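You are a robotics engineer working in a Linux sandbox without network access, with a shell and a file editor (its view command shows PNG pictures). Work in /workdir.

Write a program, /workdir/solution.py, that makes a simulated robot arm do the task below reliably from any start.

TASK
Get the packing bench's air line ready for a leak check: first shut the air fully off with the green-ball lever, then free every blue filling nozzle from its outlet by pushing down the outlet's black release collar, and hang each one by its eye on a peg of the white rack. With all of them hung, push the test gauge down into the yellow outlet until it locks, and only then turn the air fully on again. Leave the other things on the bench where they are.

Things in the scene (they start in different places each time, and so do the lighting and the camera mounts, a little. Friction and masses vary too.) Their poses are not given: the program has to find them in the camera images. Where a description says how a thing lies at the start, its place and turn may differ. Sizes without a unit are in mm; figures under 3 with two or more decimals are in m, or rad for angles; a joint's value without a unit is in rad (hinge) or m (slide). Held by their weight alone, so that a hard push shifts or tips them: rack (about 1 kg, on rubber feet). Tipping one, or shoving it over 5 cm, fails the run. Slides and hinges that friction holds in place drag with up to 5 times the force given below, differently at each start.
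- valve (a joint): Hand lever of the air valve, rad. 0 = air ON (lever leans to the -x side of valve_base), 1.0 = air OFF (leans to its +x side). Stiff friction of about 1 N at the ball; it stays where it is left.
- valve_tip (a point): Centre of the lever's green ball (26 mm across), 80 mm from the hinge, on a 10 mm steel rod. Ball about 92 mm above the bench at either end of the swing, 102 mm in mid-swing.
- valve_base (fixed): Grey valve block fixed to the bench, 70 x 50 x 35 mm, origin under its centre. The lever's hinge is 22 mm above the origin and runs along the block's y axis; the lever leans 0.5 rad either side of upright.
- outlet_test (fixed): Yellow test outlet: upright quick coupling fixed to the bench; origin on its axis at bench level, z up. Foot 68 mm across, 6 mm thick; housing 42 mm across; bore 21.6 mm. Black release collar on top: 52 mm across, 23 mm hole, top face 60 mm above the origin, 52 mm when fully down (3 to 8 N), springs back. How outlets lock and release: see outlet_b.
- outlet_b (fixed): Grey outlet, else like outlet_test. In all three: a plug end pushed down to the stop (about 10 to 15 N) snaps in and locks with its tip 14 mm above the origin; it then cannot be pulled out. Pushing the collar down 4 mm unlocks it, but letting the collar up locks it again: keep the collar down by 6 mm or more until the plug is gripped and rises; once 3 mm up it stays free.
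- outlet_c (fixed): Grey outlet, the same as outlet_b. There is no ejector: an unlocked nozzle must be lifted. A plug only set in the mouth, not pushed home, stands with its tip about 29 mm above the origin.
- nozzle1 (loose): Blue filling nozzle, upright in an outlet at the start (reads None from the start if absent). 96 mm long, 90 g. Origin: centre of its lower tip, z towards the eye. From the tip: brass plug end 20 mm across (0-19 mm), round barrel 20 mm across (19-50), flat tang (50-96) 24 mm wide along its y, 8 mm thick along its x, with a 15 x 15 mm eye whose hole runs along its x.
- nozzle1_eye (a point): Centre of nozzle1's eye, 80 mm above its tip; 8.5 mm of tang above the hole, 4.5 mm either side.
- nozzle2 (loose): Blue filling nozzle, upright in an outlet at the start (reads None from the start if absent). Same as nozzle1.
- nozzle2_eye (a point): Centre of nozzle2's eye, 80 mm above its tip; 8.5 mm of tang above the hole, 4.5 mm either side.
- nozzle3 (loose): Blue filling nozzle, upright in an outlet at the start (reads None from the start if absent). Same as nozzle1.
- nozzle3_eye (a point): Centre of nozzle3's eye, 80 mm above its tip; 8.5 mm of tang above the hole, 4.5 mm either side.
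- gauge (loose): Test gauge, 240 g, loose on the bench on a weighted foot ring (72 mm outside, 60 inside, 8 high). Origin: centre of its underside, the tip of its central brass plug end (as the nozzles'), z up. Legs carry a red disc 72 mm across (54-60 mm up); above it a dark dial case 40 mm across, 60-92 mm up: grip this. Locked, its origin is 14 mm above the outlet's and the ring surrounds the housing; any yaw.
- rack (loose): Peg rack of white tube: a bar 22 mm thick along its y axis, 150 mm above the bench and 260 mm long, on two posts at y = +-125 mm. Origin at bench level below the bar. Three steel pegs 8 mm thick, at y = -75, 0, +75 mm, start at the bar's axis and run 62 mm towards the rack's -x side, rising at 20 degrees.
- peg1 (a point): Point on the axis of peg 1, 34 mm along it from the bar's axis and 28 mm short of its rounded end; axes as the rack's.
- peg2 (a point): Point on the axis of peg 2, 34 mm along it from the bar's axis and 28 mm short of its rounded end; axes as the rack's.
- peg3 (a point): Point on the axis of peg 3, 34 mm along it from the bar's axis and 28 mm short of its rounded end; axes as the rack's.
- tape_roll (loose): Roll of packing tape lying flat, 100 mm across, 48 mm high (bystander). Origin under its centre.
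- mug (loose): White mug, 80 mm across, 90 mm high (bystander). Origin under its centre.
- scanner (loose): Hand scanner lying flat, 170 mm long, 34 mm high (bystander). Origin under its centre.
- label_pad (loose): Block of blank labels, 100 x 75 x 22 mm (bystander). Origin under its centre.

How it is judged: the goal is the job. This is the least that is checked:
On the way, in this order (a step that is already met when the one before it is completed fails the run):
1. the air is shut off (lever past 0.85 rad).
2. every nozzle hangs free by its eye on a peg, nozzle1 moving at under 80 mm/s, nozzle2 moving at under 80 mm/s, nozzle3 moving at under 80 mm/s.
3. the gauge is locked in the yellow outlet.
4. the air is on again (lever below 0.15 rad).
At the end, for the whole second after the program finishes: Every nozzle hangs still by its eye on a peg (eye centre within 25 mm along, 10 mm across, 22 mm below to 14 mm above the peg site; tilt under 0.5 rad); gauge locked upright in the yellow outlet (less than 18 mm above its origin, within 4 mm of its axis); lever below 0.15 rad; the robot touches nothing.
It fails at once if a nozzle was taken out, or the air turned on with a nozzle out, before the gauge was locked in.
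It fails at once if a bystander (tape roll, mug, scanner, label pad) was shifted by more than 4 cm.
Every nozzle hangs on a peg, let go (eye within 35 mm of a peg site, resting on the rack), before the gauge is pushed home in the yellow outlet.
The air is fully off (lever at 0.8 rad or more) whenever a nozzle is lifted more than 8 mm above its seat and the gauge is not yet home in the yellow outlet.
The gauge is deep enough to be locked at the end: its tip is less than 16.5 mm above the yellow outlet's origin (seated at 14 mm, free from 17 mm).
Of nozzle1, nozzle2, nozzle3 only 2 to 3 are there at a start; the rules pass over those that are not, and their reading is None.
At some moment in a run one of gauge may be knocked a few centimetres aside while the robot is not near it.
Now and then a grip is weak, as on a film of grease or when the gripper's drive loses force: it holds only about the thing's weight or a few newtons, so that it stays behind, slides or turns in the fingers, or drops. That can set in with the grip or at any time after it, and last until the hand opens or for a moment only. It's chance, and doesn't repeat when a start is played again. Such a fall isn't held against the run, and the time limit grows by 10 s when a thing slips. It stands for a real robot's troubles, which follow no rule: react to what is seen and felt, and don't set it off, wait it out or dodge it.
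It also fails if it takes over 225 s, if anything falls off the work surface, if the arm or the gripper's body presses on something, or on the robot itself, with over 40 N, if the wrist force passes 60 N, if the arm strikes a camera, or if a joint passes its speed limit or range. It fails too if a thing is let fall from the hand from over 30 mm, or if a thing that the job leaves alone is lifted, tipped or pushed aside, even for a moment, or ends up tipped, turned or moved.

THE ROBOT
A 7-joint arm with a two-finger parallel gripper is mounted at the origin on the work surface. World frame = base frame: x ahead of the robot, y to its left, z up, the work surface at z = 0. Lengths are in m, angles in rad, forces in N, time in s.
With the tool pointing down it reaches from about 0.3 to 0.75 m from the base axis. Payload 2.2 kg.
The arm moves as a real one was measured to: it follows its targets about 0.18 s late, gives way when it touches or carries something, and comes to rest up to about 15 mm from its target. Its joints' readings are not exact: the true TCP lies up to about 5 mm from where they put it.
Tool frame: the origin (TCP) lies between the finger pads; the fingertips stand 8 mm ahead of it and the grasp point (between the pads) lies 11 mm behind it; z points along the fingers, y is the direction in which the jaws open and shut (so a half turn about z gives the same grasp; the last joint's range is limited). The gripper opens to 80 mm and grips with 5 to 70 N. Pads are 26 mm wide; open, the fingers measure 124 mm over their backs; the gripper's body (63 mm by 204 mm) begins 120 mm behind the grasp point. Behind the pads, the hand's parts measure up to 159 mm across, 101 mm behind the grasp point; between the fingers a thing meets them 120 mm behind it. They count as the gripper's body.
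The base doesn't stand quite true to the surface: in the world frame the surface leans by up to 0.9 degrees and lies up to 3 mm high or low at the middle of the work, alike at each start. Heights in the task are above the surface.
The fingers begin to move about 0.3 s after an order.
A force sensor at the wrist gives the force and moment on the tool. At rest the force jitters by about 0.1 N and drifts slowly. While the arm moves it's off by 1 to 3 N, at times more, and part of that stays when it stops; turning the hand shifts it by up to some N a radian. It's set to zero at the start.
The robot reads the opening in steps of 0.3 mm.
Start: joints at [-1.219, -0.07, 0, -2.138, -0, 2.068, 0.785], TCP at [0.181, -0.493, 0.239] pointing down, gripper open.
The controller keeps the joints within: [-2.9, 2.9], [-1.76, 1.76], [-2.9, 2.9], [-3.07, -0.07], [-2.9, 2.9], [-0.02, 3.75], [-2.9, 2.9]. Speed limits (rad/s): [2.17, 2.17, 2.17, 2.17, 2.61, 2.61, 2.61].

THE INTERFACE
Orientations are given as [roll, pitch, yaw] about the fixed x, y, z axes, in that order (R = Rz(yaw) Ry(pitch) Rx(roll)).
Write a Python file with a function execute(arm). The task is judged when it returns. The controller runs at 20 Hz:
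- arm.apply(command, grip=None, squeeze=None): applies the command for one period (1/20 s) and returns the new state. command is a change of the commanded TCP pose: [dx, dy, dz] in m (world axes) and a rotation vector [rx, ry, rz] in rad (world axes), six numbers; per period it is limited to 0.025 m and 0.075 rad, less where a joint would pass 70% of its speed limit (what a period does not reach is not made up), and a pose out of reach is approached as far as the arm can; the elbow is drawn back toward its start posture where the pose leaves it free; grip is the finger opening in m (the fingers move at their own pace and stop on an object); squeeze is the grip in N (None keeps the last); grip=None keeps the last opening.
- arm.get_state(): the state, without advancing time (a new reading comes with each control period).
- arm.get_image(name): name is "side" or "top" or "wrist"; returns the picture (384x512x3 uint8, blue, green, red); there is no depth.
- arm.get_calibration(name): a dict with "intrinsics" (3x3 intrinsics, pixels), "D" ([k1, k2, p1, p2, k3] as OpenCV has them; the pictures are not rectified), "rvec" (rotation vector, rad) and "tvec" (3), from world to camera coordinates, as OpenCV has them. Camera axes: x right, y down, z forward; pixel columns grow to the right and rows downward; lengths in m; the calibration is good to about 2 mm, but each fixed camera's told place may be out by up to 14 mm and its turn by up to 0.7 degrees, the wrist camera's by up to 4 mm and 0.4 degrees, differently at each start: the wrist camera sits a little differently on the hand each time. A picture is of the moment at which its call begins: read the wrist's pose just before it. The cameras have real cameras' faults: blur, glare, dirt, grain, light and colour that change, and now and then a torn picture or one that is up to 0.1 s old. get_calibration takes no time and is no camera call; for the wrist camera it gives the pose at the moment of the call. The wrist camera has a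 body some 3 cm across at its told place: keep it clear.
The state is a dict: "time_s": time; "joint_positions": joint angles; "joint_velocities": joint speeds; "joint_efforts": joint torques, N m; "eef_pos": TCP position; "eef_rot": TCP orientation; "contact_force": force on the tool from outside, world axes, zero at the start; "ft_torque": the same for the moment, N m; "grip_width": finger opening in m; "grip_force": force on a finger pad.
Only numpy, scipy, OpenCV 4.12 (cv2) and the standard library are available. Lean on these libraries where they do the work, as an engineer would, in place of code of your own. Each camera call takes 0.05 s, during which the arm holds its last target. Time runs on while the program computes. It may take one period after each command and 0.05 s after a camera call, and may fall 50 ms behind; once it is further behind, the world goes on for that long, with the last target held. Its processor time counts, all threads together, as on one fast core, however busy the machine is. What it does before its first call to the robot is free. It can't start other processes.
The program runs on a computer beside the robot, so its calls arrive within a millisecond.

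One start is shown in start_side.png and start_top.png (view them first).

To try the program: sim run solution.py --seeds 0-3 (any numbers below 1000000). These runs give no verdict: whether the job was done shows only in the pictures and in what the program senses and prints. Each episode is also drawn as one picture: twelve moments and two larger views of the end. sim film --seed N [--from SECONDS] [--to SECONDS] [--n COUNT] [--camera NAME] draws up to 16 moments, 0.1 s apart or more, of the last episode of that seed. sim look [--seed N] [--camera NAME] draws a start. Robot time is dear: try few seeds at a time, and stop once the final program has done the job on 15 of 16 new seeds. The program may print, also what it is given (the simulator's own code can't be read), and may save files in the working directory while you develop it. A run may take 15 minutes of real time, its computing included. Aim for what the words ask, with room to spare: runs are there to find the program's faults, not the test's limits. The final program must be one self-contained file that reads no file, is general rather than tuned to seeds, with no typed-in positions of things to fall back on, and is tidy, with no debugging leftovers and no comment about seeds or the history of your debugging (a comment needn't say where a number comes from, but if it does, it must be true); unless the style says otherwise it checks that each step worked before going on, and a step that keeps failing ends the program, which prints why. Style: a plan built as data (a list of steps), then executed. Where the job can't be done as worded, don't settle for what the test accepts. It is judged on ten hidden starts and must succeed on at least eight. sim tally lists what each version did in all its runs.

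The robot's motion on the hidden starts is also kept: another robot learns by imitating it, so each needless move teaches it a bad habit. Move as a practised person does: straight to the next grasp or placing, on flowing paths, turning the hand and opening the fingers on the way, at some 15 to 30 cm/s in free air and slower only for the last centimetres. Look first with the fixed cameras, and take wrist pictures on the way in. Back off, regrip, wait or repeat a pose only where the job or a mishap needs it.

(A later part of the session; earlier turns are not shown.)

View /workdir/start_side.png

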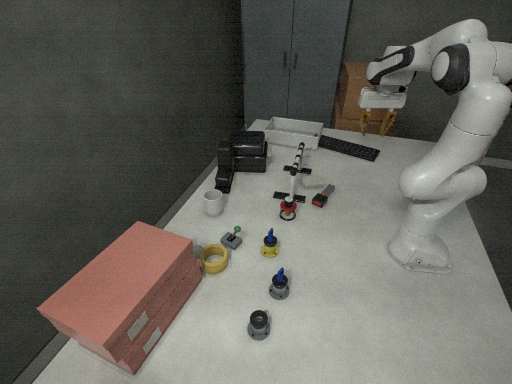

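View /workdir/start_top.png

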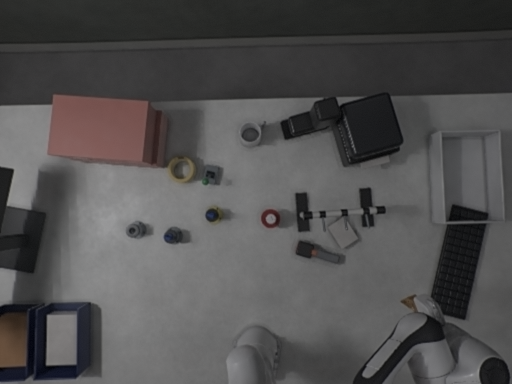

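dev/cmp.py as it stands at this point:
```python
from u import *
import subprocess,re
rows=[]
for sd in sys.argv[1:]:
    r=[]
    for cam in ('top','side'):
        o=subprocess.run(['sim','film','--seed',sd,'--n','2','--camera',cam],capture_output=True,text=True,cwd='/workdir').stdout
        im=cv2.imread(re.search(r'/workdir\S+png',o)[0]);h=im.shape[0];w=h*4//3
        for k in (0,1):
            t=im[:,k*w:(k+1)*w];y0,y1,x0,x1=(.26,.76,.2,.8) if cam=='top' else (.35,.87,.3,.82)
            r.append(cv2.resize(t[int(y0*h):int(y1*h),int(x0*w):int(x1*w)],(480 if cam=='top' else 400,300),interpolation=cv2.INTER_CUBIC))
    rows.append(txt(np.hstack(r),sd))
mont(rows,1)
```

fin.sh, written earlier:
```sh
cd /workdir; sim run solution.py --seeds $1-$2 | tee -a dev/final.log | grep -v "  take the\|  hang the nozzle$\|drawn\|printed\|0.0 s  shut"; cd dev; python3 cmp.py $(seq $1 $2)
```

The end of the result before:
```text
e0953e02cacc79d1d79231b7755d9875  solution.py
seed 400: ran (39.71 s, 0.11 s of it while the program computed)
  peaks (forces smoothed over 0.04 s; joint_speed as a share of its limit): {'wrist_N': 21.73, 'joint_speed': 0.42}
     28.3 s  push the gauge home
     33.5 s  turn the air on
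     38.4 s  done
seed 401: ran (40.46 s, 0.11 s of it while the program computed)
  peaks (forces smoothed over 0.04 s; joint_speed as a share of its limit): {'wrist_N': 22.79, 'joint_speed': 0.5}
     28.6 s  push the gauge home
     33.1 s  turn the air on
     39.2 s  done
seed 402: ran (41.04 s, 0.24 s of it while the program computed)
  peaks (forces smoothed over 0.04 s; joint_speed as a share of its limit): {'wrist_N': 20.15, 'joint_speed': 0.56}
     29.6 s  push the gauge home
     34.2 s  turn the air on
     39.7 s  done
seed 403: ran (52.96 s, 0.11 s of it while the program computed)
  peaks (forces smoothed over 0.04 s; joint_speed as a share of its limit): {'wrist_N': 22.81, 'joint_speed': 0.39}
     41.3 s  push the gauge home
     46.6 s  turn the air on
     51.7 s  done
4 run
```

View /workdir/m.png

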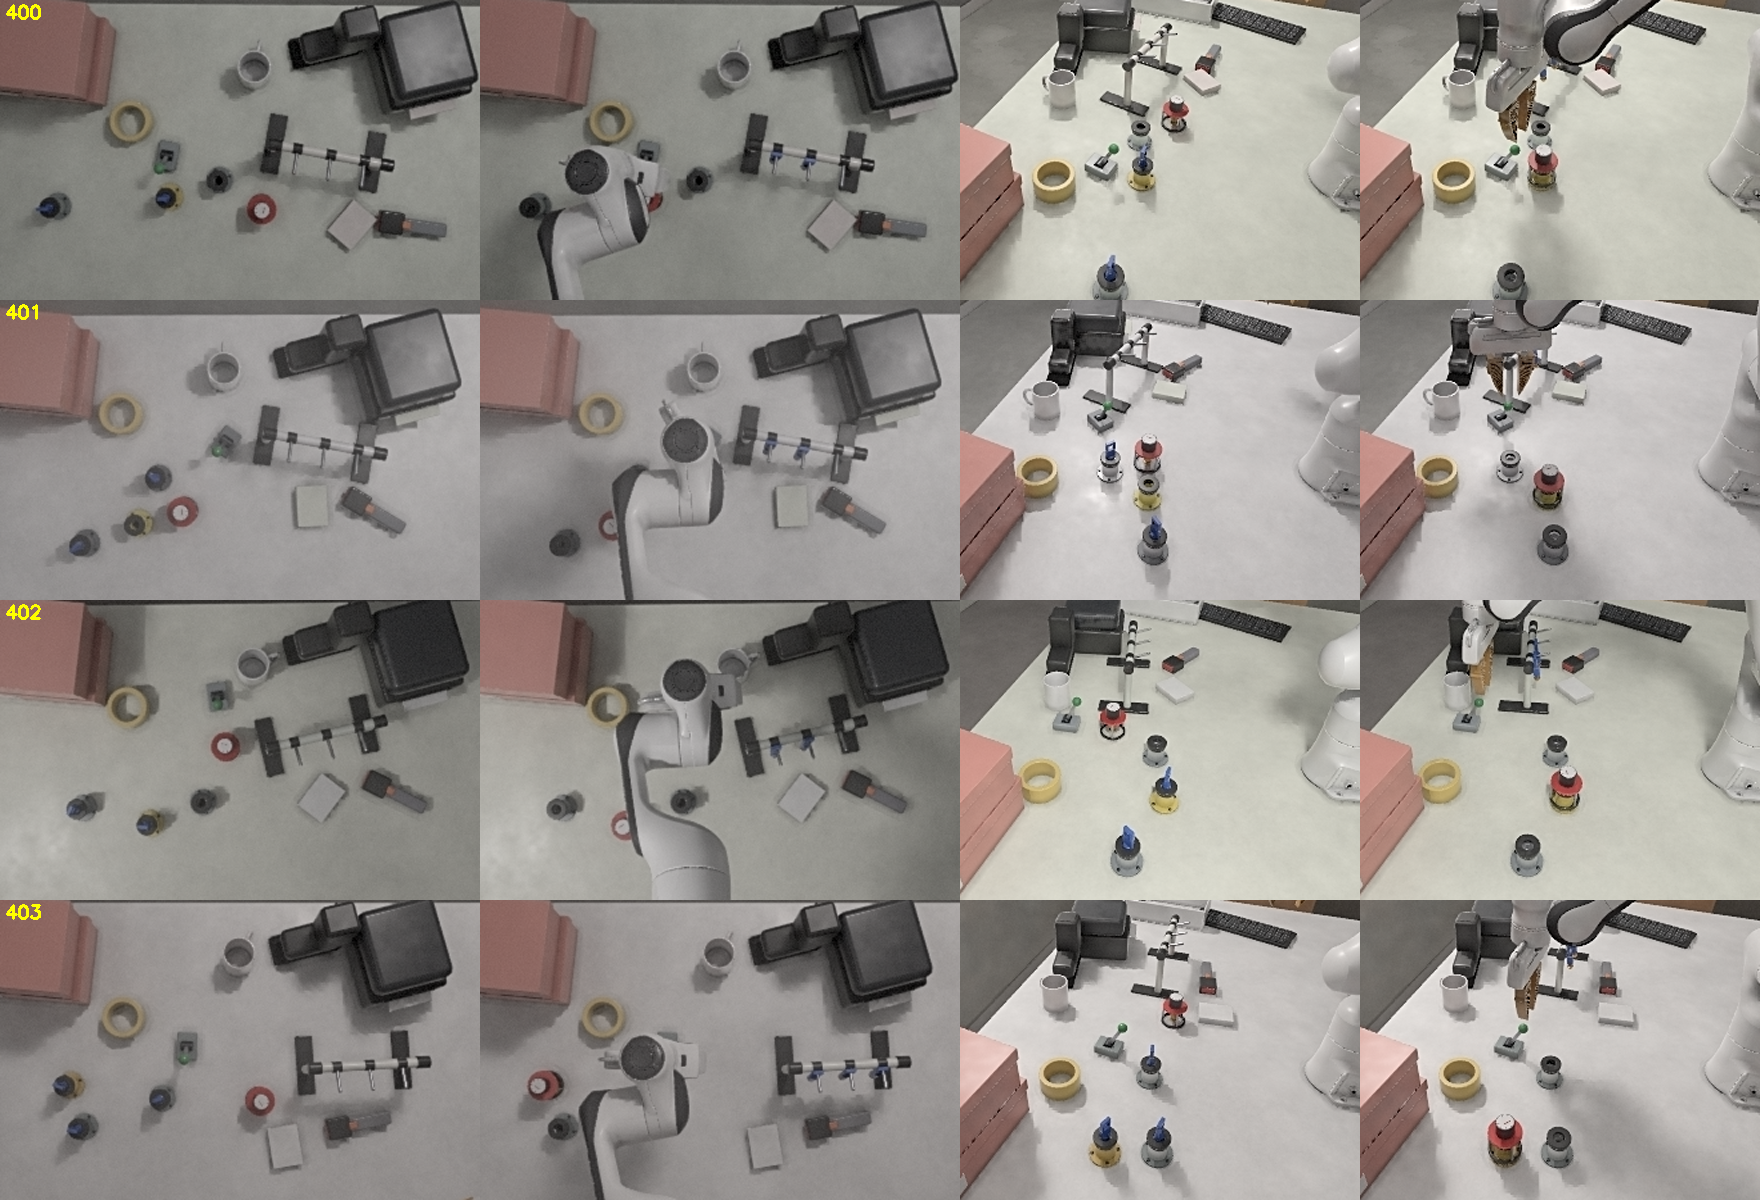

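```bash
cd /workdir; bash dev/fin.sh 404 407
```

View /workdir/m.png

```text
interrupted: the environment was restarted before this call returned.
```

```text
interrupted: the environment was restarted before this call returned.
```

Call bash:
```json
{"restart": true}
```

```bash
cd /workdir; md5sum solution.py; grep -c "log(" solution.py; grep -ci seed solution.py; grep "^seed" dev/final.log | cut -c1-60; pgrep -af "sim run" | head -3; ls -t pics | head -5; timeout 40 sim tally | tail -25
```

```text
e0953e02cacc79d1d79231b7755d9875  solution.py
0
0
seed 400: ran (39.71 s, 0.11 s of it while the program compu
seed 401: ran (40.46 s, 0.11 s of it while the program compu
seed 402: ran (41.04 s, 0.24 s of it while the program compu
seed 403: ran (52.96 s, 0.11 s of it while the program compu
seed 400 drawn, picture: /workdir/pics/film_73_400.png
seed 401 drawn, picture: /workdir/pics/film_73_401.png
seed 402 drawn, picture: /workdir/pics/film_73_402.png
seed 403 drawn, picture: /workdir/pics/film_73_403.png
seed 404: ran (41.37 s, 0.12 s of it while the program compu
part_25_403.png
part_24_403.png
part_23_402.png
part_22_402.png
part_21_401.png
versions 1-12: 48 runs
version 13, dev/trial.py: 2 runs, on seeds 21-22; peak wrist force 30 N, highest fall 108 mm, largest shift of a thing to be left alone 0 mm
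version 14, dev/trial.py: 1 runs, on seeds 21; peak wrist force 27 N, highest fall 90 mm, largest shift of a thing to be left alone 0 mm
version 15, dev/trial.py: 1 runs, on seeds 23; peak wrist force 25 N, highest fall 11 mm, largest shift of a thing to be left alone 0 mm
version 16, dev/trial.py: 1 runs, on seeds 22; peak wrist force 23 N, highest fall 2 mm, largest shift of a thing to be left alone 0 mm
version 17, dev/trial.py: 4 runs, on seeds 100-103; peak wrist force 23 N, highest fall 0 mm, largest shift of a thing to be left alone 0 mm
version 18, solution.py: 4 runs, on seeds 200-203; peak wrist force 23 N, highest fall 39 mm, largest shift of a thing to be left alone 0 mm
version 19, dev/trial.py: 1 runs, on seeds 202; peak wrist force 18 N, highest fall 0 mm, largest shift of a thing to be left alone 0 mm
version 20, dev/trial.py: 1 runs, on seeds 202; peak wrist force 15 N, highest fall 0 mm, largest shift of a thing to be left alone 0 mm
version 21, dev/trial.py: 1 runs, on seeds 202; peak wrist force 19 N, highest fall 37 mm, largest shift of a thing to be left alone 0 mm
version 22, dev/trial.py: 1 runs, on seeds 202; peak wrist force 22 N, highest fall 0 mm, largest shift of a thing to be left alone 0 mm
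version 23, solution.py: 4 runs, on seeds 300-303; peak wrist force 24 N, highest fall 1 mm, largest shift of a thing to be left alone 0 mm
version 24, solution.py as it stands: 8 runs, on seeds 400-407; peak wrist force 23 N, highest fall 1 mm, largest shift of a thing to be left alone 1 mm
```

```bash
cd /workdir; sed -n '/^seed 404: ran/,$p' dev/final.log; ls -l pics | grep "_40[4-7]"; (timeout 480 sim run solution.py --seeds 408-411 > dev/final2.log 2>&1 &) ; cd dev; timeout 90 python3 cmp.py 404 405 406 407
```

```text
seed 404: ran (41.37 s, 0.12 s of it while the program computed)
  peaks (forces smoothed over 0.04 s; joint_speed as a share of its limit): {'wrist_N': 21.24, 'joint_speed': 0.35}
  printed:
      0.0 s  shut the air off
      6.5 s  take the nozzle of the yellow outlet
     11.0 s  hang the nozzle
     16.0 s  take the nozzle of the grey outlet
     21.6 s  hang the nozzle
     26.9 s  take the gauge
     30.4 s  push the gauge home
     34.9 s  turn the air on
     40.1 s  done
```

```bash
cd /workdir; ls -lt pics | head -18; ls -l m.png; cat dev/final2.log
```

View /workdir/m.png

```text
total 98448
-rw-r--r-- 1 agent agent  674683 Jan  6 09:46 part_33_407.png
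-rw-r--r-- 1 agent agent  665859 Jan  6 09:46 part_32_407.png
-rw-r--r-- 1 agent agent  618312 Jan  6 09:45 part_31_406.png
-rw-r--r-- 1 agent agent  661930 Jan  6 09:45 part_30_406.png
-rw-r--r-- 1 agent agent  656471 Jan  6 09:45 part_29_405.png
-rw-r--r-- 1 agent agent  666974 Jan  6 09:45 part_28_405.png
-rw-r--r-- 1 agent agent  646539 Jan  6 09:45 part_27_404.png
-rw-r--r-- 1 agent agent  666152 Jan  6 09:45 part_26_404.png
-rw-r--r-- 1 agent agent  662535 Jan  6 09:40 part_25_403.png
-rw-r--r-- 1 agent agent  653106 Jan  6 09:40 part_24_403.png
-rw-r--r-- 1 agent agent  652512 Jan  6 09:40 part_23_402.png
-rw-r--r-- 1 agent agent  665927 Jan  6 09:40 part_22_402.png
-rw-r--r-- 1 agent agent  646572 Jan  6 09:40 part_21_401.png
-rw-r--r-- 1 agent agent  635466 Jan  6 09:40 part_20_401.png
-rw-r--r-- 1 agent agent  673727 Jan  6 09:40 part_19_400.png
-rw-r--r-- 1 agent agent  670243 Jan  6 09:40 part_18_400.png
-rw-r--r-- 1 agent agent 1719167 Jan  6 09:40 film_73_403.png
-rw-r--r-- 1 agent agent 2894464 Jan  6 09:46 m.png
```

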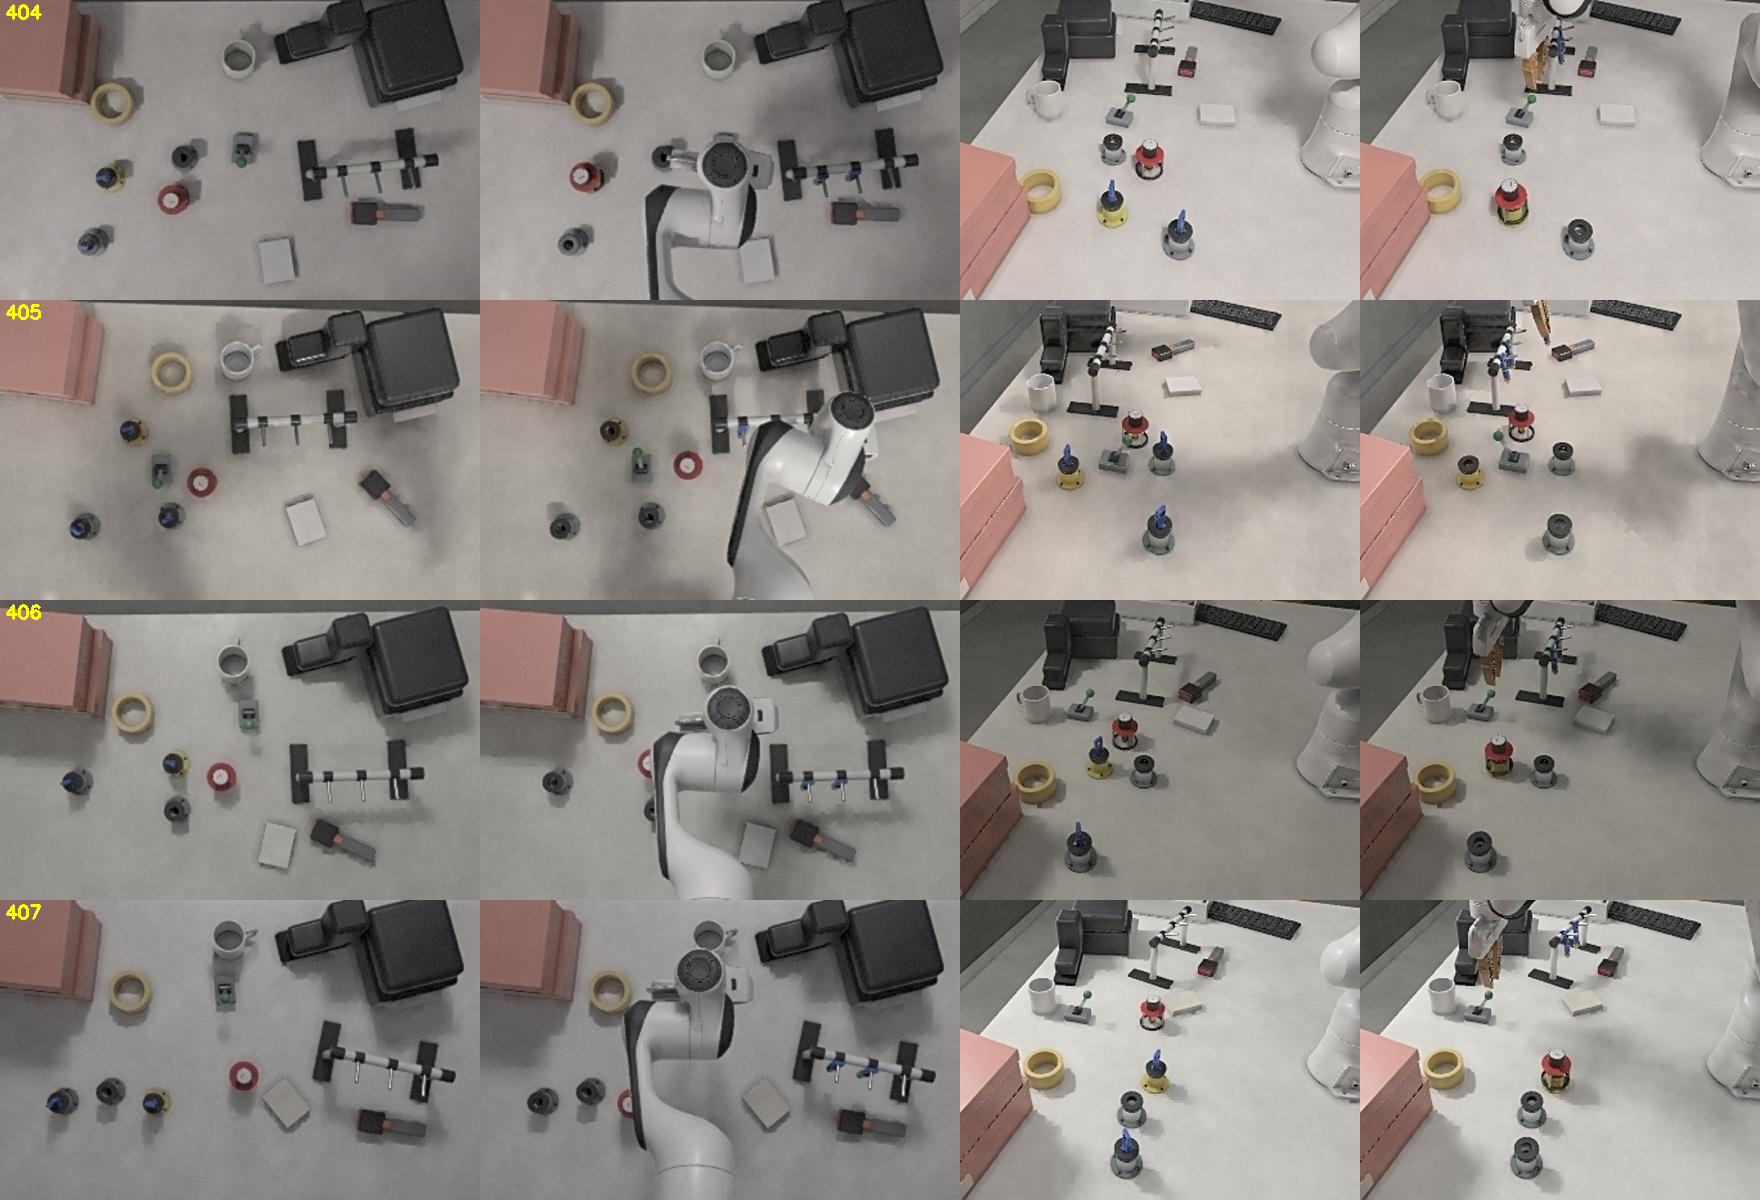

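```bash
cd /workdir; f=$(timeout 60 sim film --seed 405 --from 28 --n 16 --camera wrist | grep -o '/workdir\S*png'); cp $f m2.png; cat dev/final2.log | grep -v "  take the\|  hang the nozzle$\|printed"
```

View /workdir/m2.png

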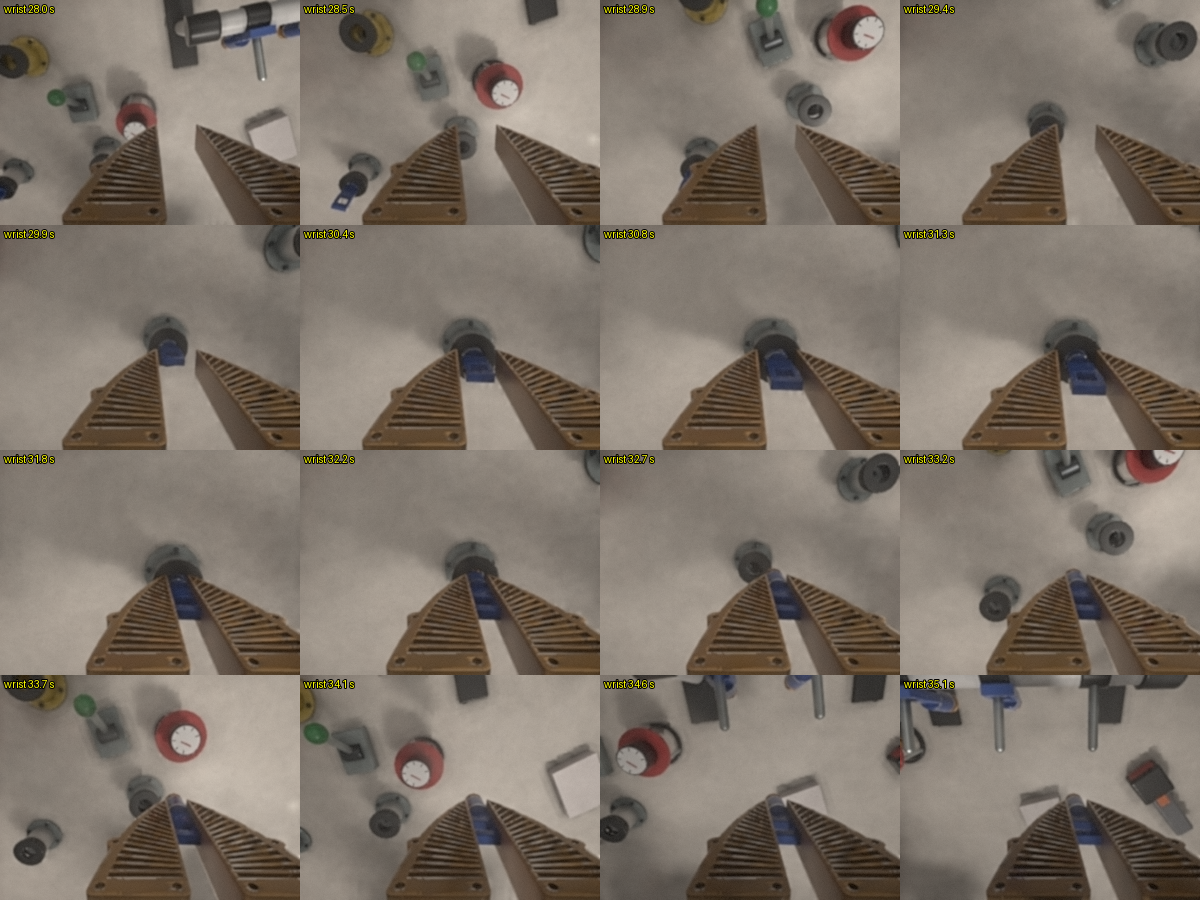

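```bash
cd /workdir; for i in $(seq 60); do pgrep -f "sim run" >/dev/null || break; sleep 5; done; grep -v "  take the\|  hang the nozzle$\|printed\|drawn" dev/final2.log; (timeout 330 sim run solution.py --seeds 405,412,413,414 > dev/final3.log 2>&1 &); cd dev; timeout 60 python3 cmp.py 408 409 410 411
```

View /workdir/m.png

```text
seed 408: ran (52.64 s, 0.19 s of it while the program computed)
  peaks (forces smoothed over 0.04 s; joint_speed as a share of its limit): {'wrist_N': 22.98, 'joint_speed': 0.48}
      0.0 s  shut the air off
     41.6 s  push the gauge home
     46.3 s  turn the air on
     51.3 s  done
seed 409: ran (39.25 s, 0.1 s of it while the program computed)
  peaks (forces smoothed over 0.04 s; joint_speed as a share of its limit): {'wrist_N': 20.4, 'joint_speed': 0.47}
      0.0 s  shut the air off
     28.1 s  push the gauge home
     32.6 s  turn the air on
     38.0 s  done
seed 410: ran (40.85 s, 0.15 s of it while the program computed)
  peaks (forces smoothed over 0.04 s; joint_speed as a share of its limit): {'wrist_N': 21.89, 'joint_speed': 0.47}
      0.0 s  shut the air off
     28.9 s  push the gauge home
     34.0 s  turn the air on
     39.5 s  done
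seed 411: ran (40.81 s, 0.16 s of it while the program computed)
  peaks (forces smoothed over 0.04 s; joint_speed as a share of its limit): {'wrist_N': 21.02, 'joint_speed': 0.37}
      0.0 s  shut the air off
     30.1 s  push the gauge home
     34.7 s  turn the air on
     39.5 s  done
4 run
```

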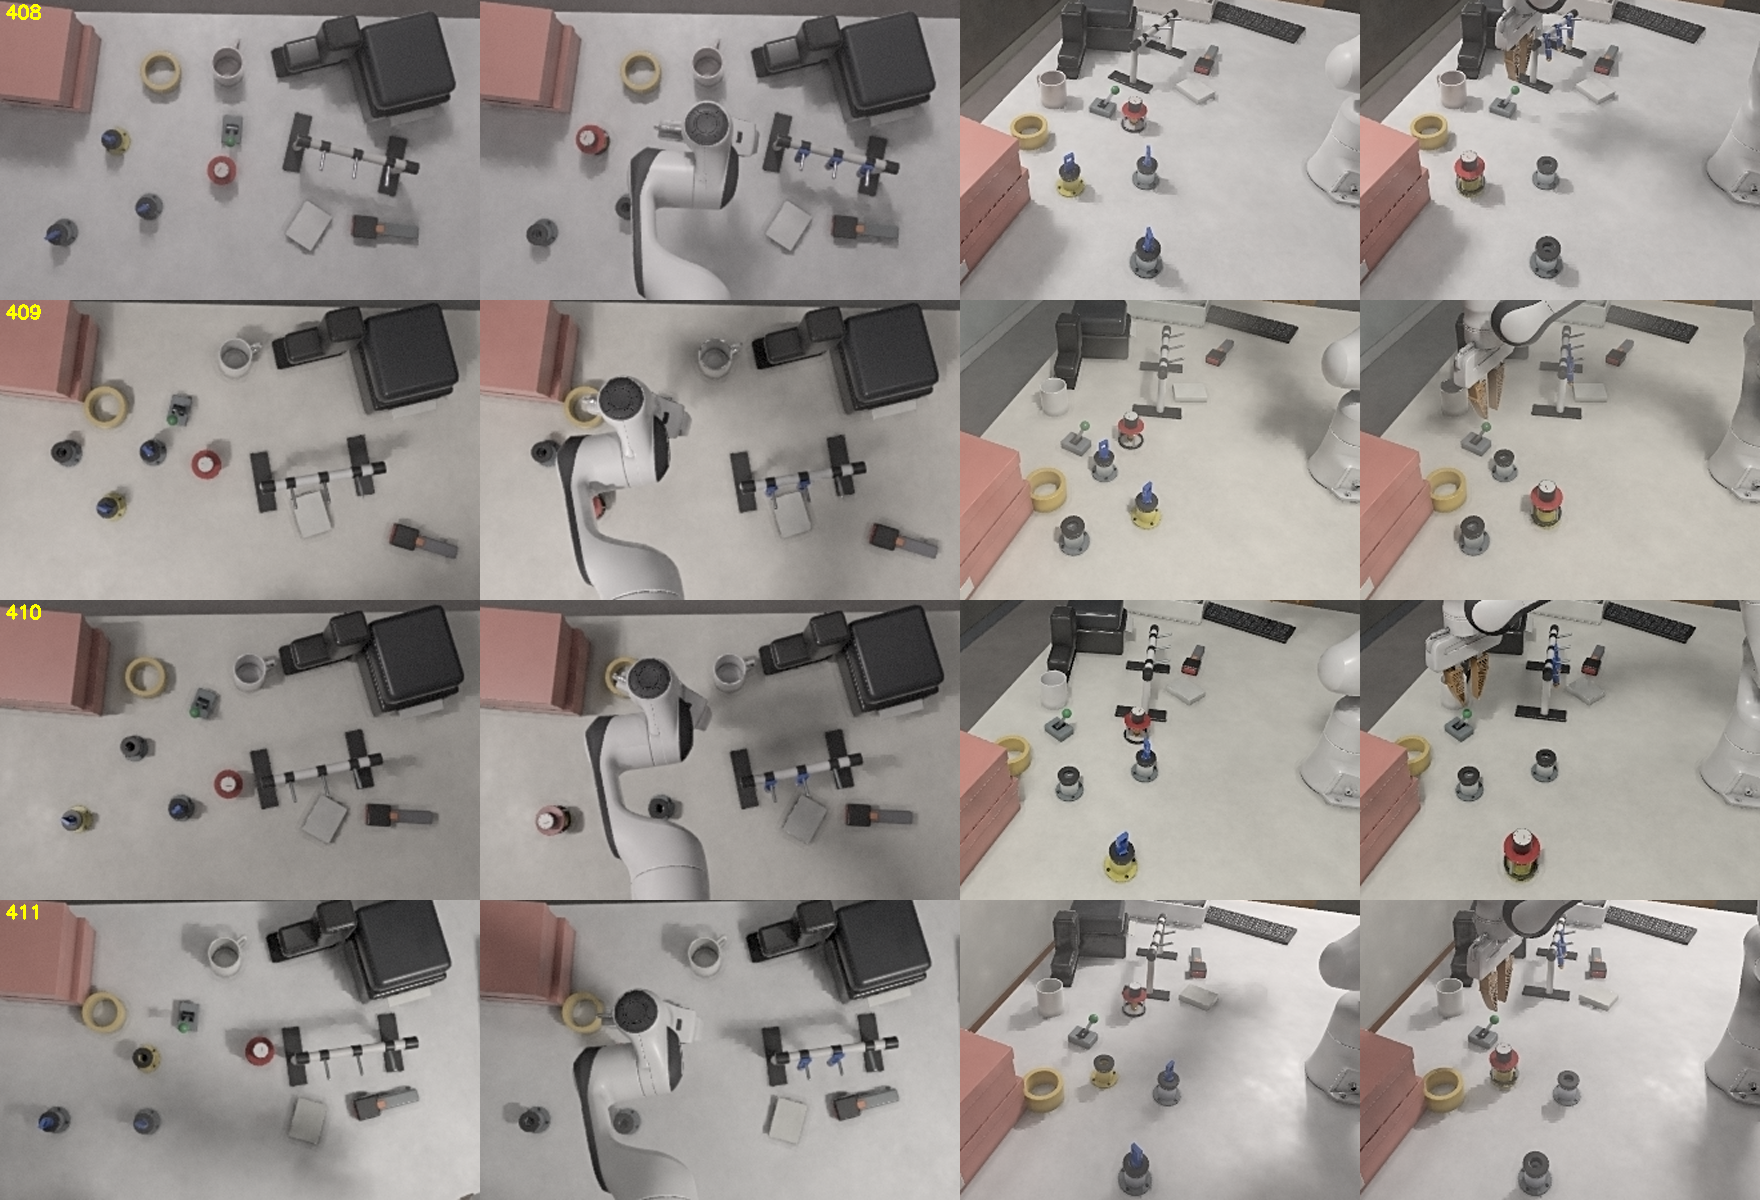

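```bash
cd /workdir; for i in $(seq 58); do pgrep -f "sim run" >/dev/null || break; sleep 5; done; grep -v "  take the\|  hang the nozzle$\|printed\|drawn" dev/final3.log; (timeout 200 sim run solution.py --seeds 415 > dev/final4.log 2>&1 &); cd dev; timeout 50 python3 cmp.py 405 412 413 414
```

View /workdir/m.png

```text
seed 405: ran (47.64 s, 0.14 s of it while the program computed)
  peaks (forces smoothed over 0.04 s; joint_speed as a share of its limit): {'wrist_N': 23.51, 'joint_speed': 0.39}
      0.0 s  shut the air off
     37.2 s  push the gauge home
     42.1 s  turn the air on
     46.3 s  done
seed 412: ran (41.73 s, 0.12 s of it while the program computed)
  peaks (forces smoothed over 0.04 s; joint_speed as a share of its limit): {'wrist_N': 23.1, 'joint_speed': 0.5}
      0.0 s  shut the air off
     30.4 s  push the gauge home
     35.0 s  turn the air on
     40.4 s  done
seed 413: ran (35.26 s, 0.11 s of it while the program computed)
  peaks (forces smoothed over 0.04 s; joint_speed as a share of its limit): {'wrist_N': 21.26, 'joint_speed': 0.52}
      0.0 s  shut the air off
     25.3 s  push the gauge home
     29.6 s  turn the air on
     34.0 s  done
seed 414: ran (40.13 s, 0.12 s of it while the program computed)
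  peaks (forces smoothed over 0.04 s; joint_speed as a share of its limit): {'wrist_N': 21.93, 'joint_speed': 0.38}
      0.0 s  shut the air off
     28.6 s  push the gauge home
     33.6 s  turn the air on
     38.8 s  done
4 run
```

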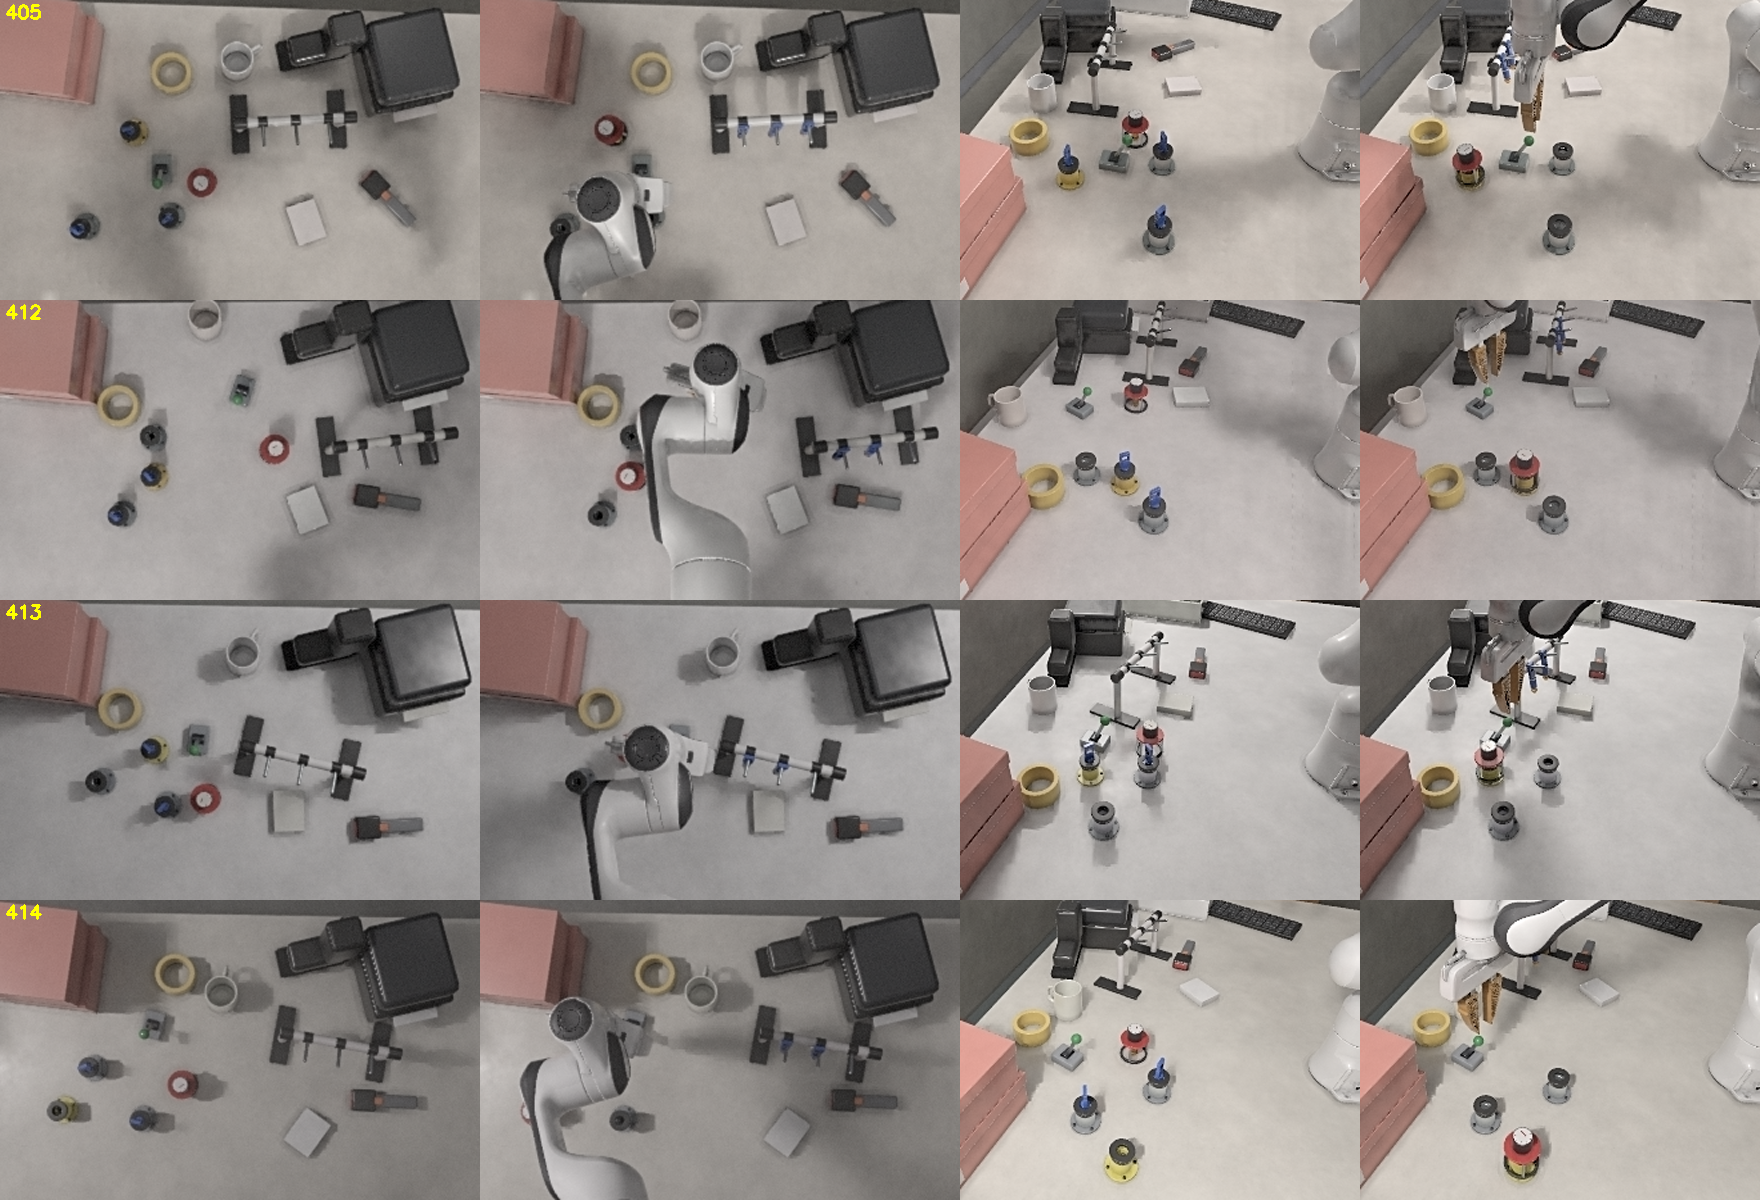

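```bash
cd /workdir; for i in $(seq 32); do pgrep -f "sim run" >/dev/null || break; sleep 5; done; grep -v "  take the\|  hang the nozzle$\|printed\|drawn" dev/final4.log; grep -c failed dev/final*.log; timeout 20 sim tally | tail -1; md5sum solution.py; cd dev; timeout 20 python3 cmp.py 415
```

View /workdir/m.png

```text
dev/final.log:0
dev/final2.log:0
dev/final3.log:0
dev/final4.log:0
version 24, solution.py as it stands: 16 runs, on seeds 400-414; peak wrist force 24 N, highest fall 1 mm, largest shift of a thing to be left alone 1 mm
e0953e02cacc79d1d79231b7755d9875  solution.py
Traceback (most recent call last):
  File "/workdir/dev/cmp.py", line 8, in <module>
    im=cv2.imread(re.search(r'/workdir\S+png',o)[0]);h=im.shape[0];w=h*4//3
                  ~~~~~~~~~~~~~~~~~~~~~~~~~~~~~~^^^
TypeError: 'NoneType' object is not subscriptable
```

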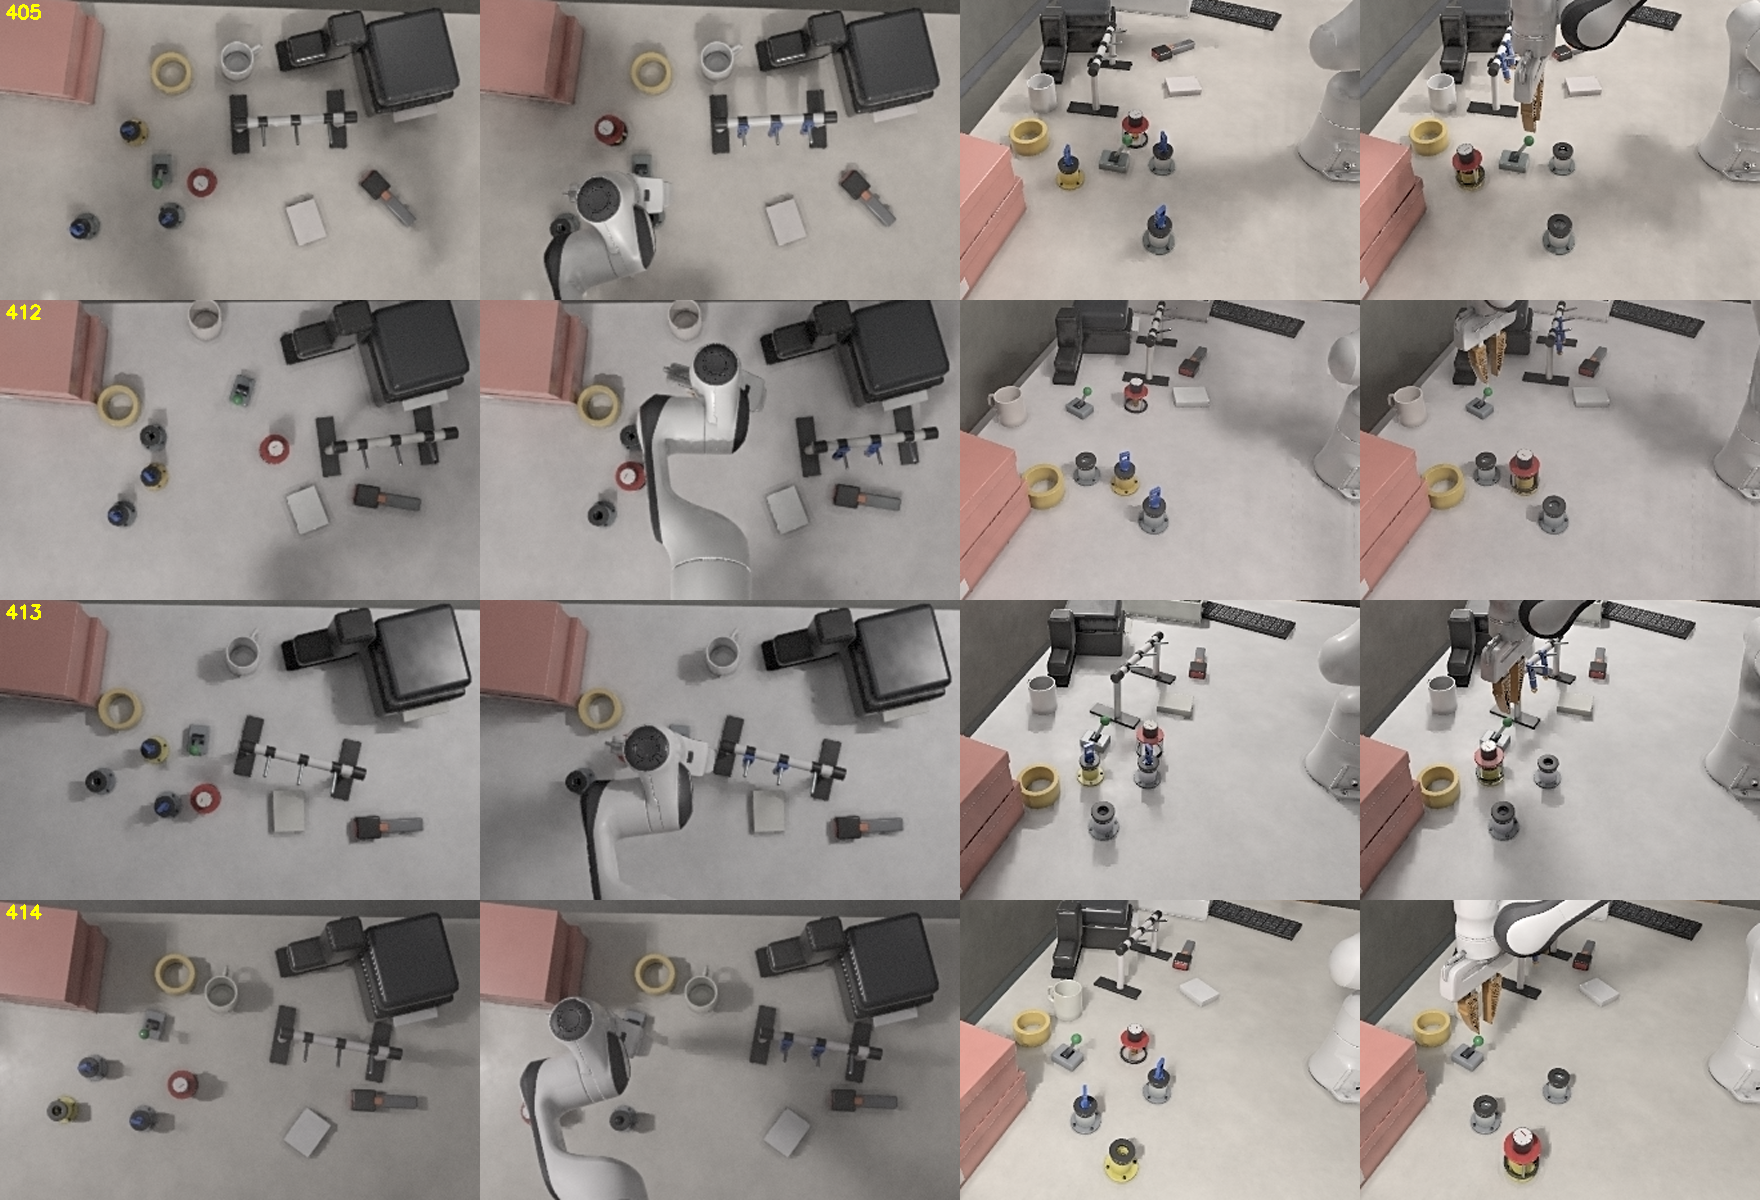

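```bash
cd /workdir; sleep 15; cat dev/final4.log; pgrep -af "sim run"; timeout 15 sim tally | tail -1; cd dev; timeout 20 python3 cmp.py 415 2>&1 | tail -1
```

```text
version 24, solution.py as it stands: 17 runs, on seeds 400-415; peak wrist force 24 N, highest fall 1 mm, largest shift of a thing to be left alone 1 mm
```

View /workdir/m.png

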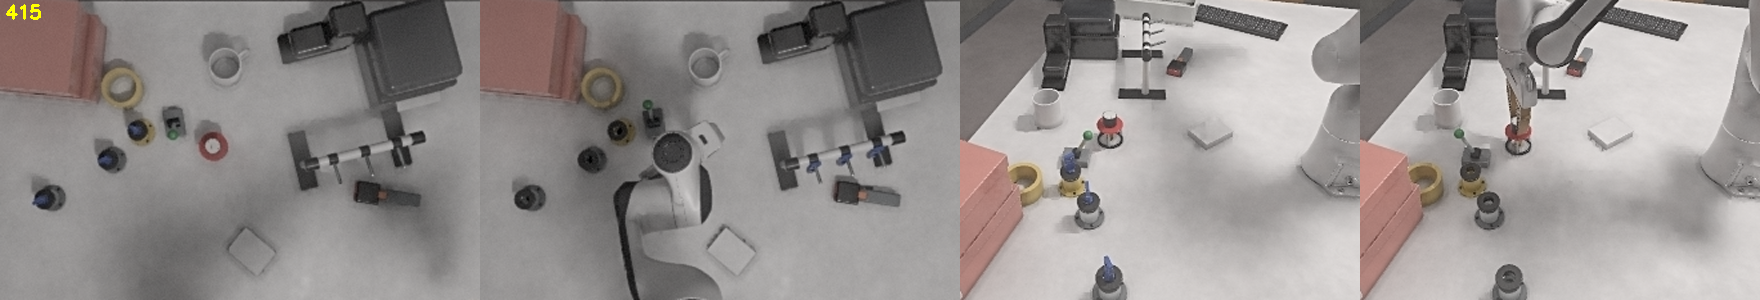

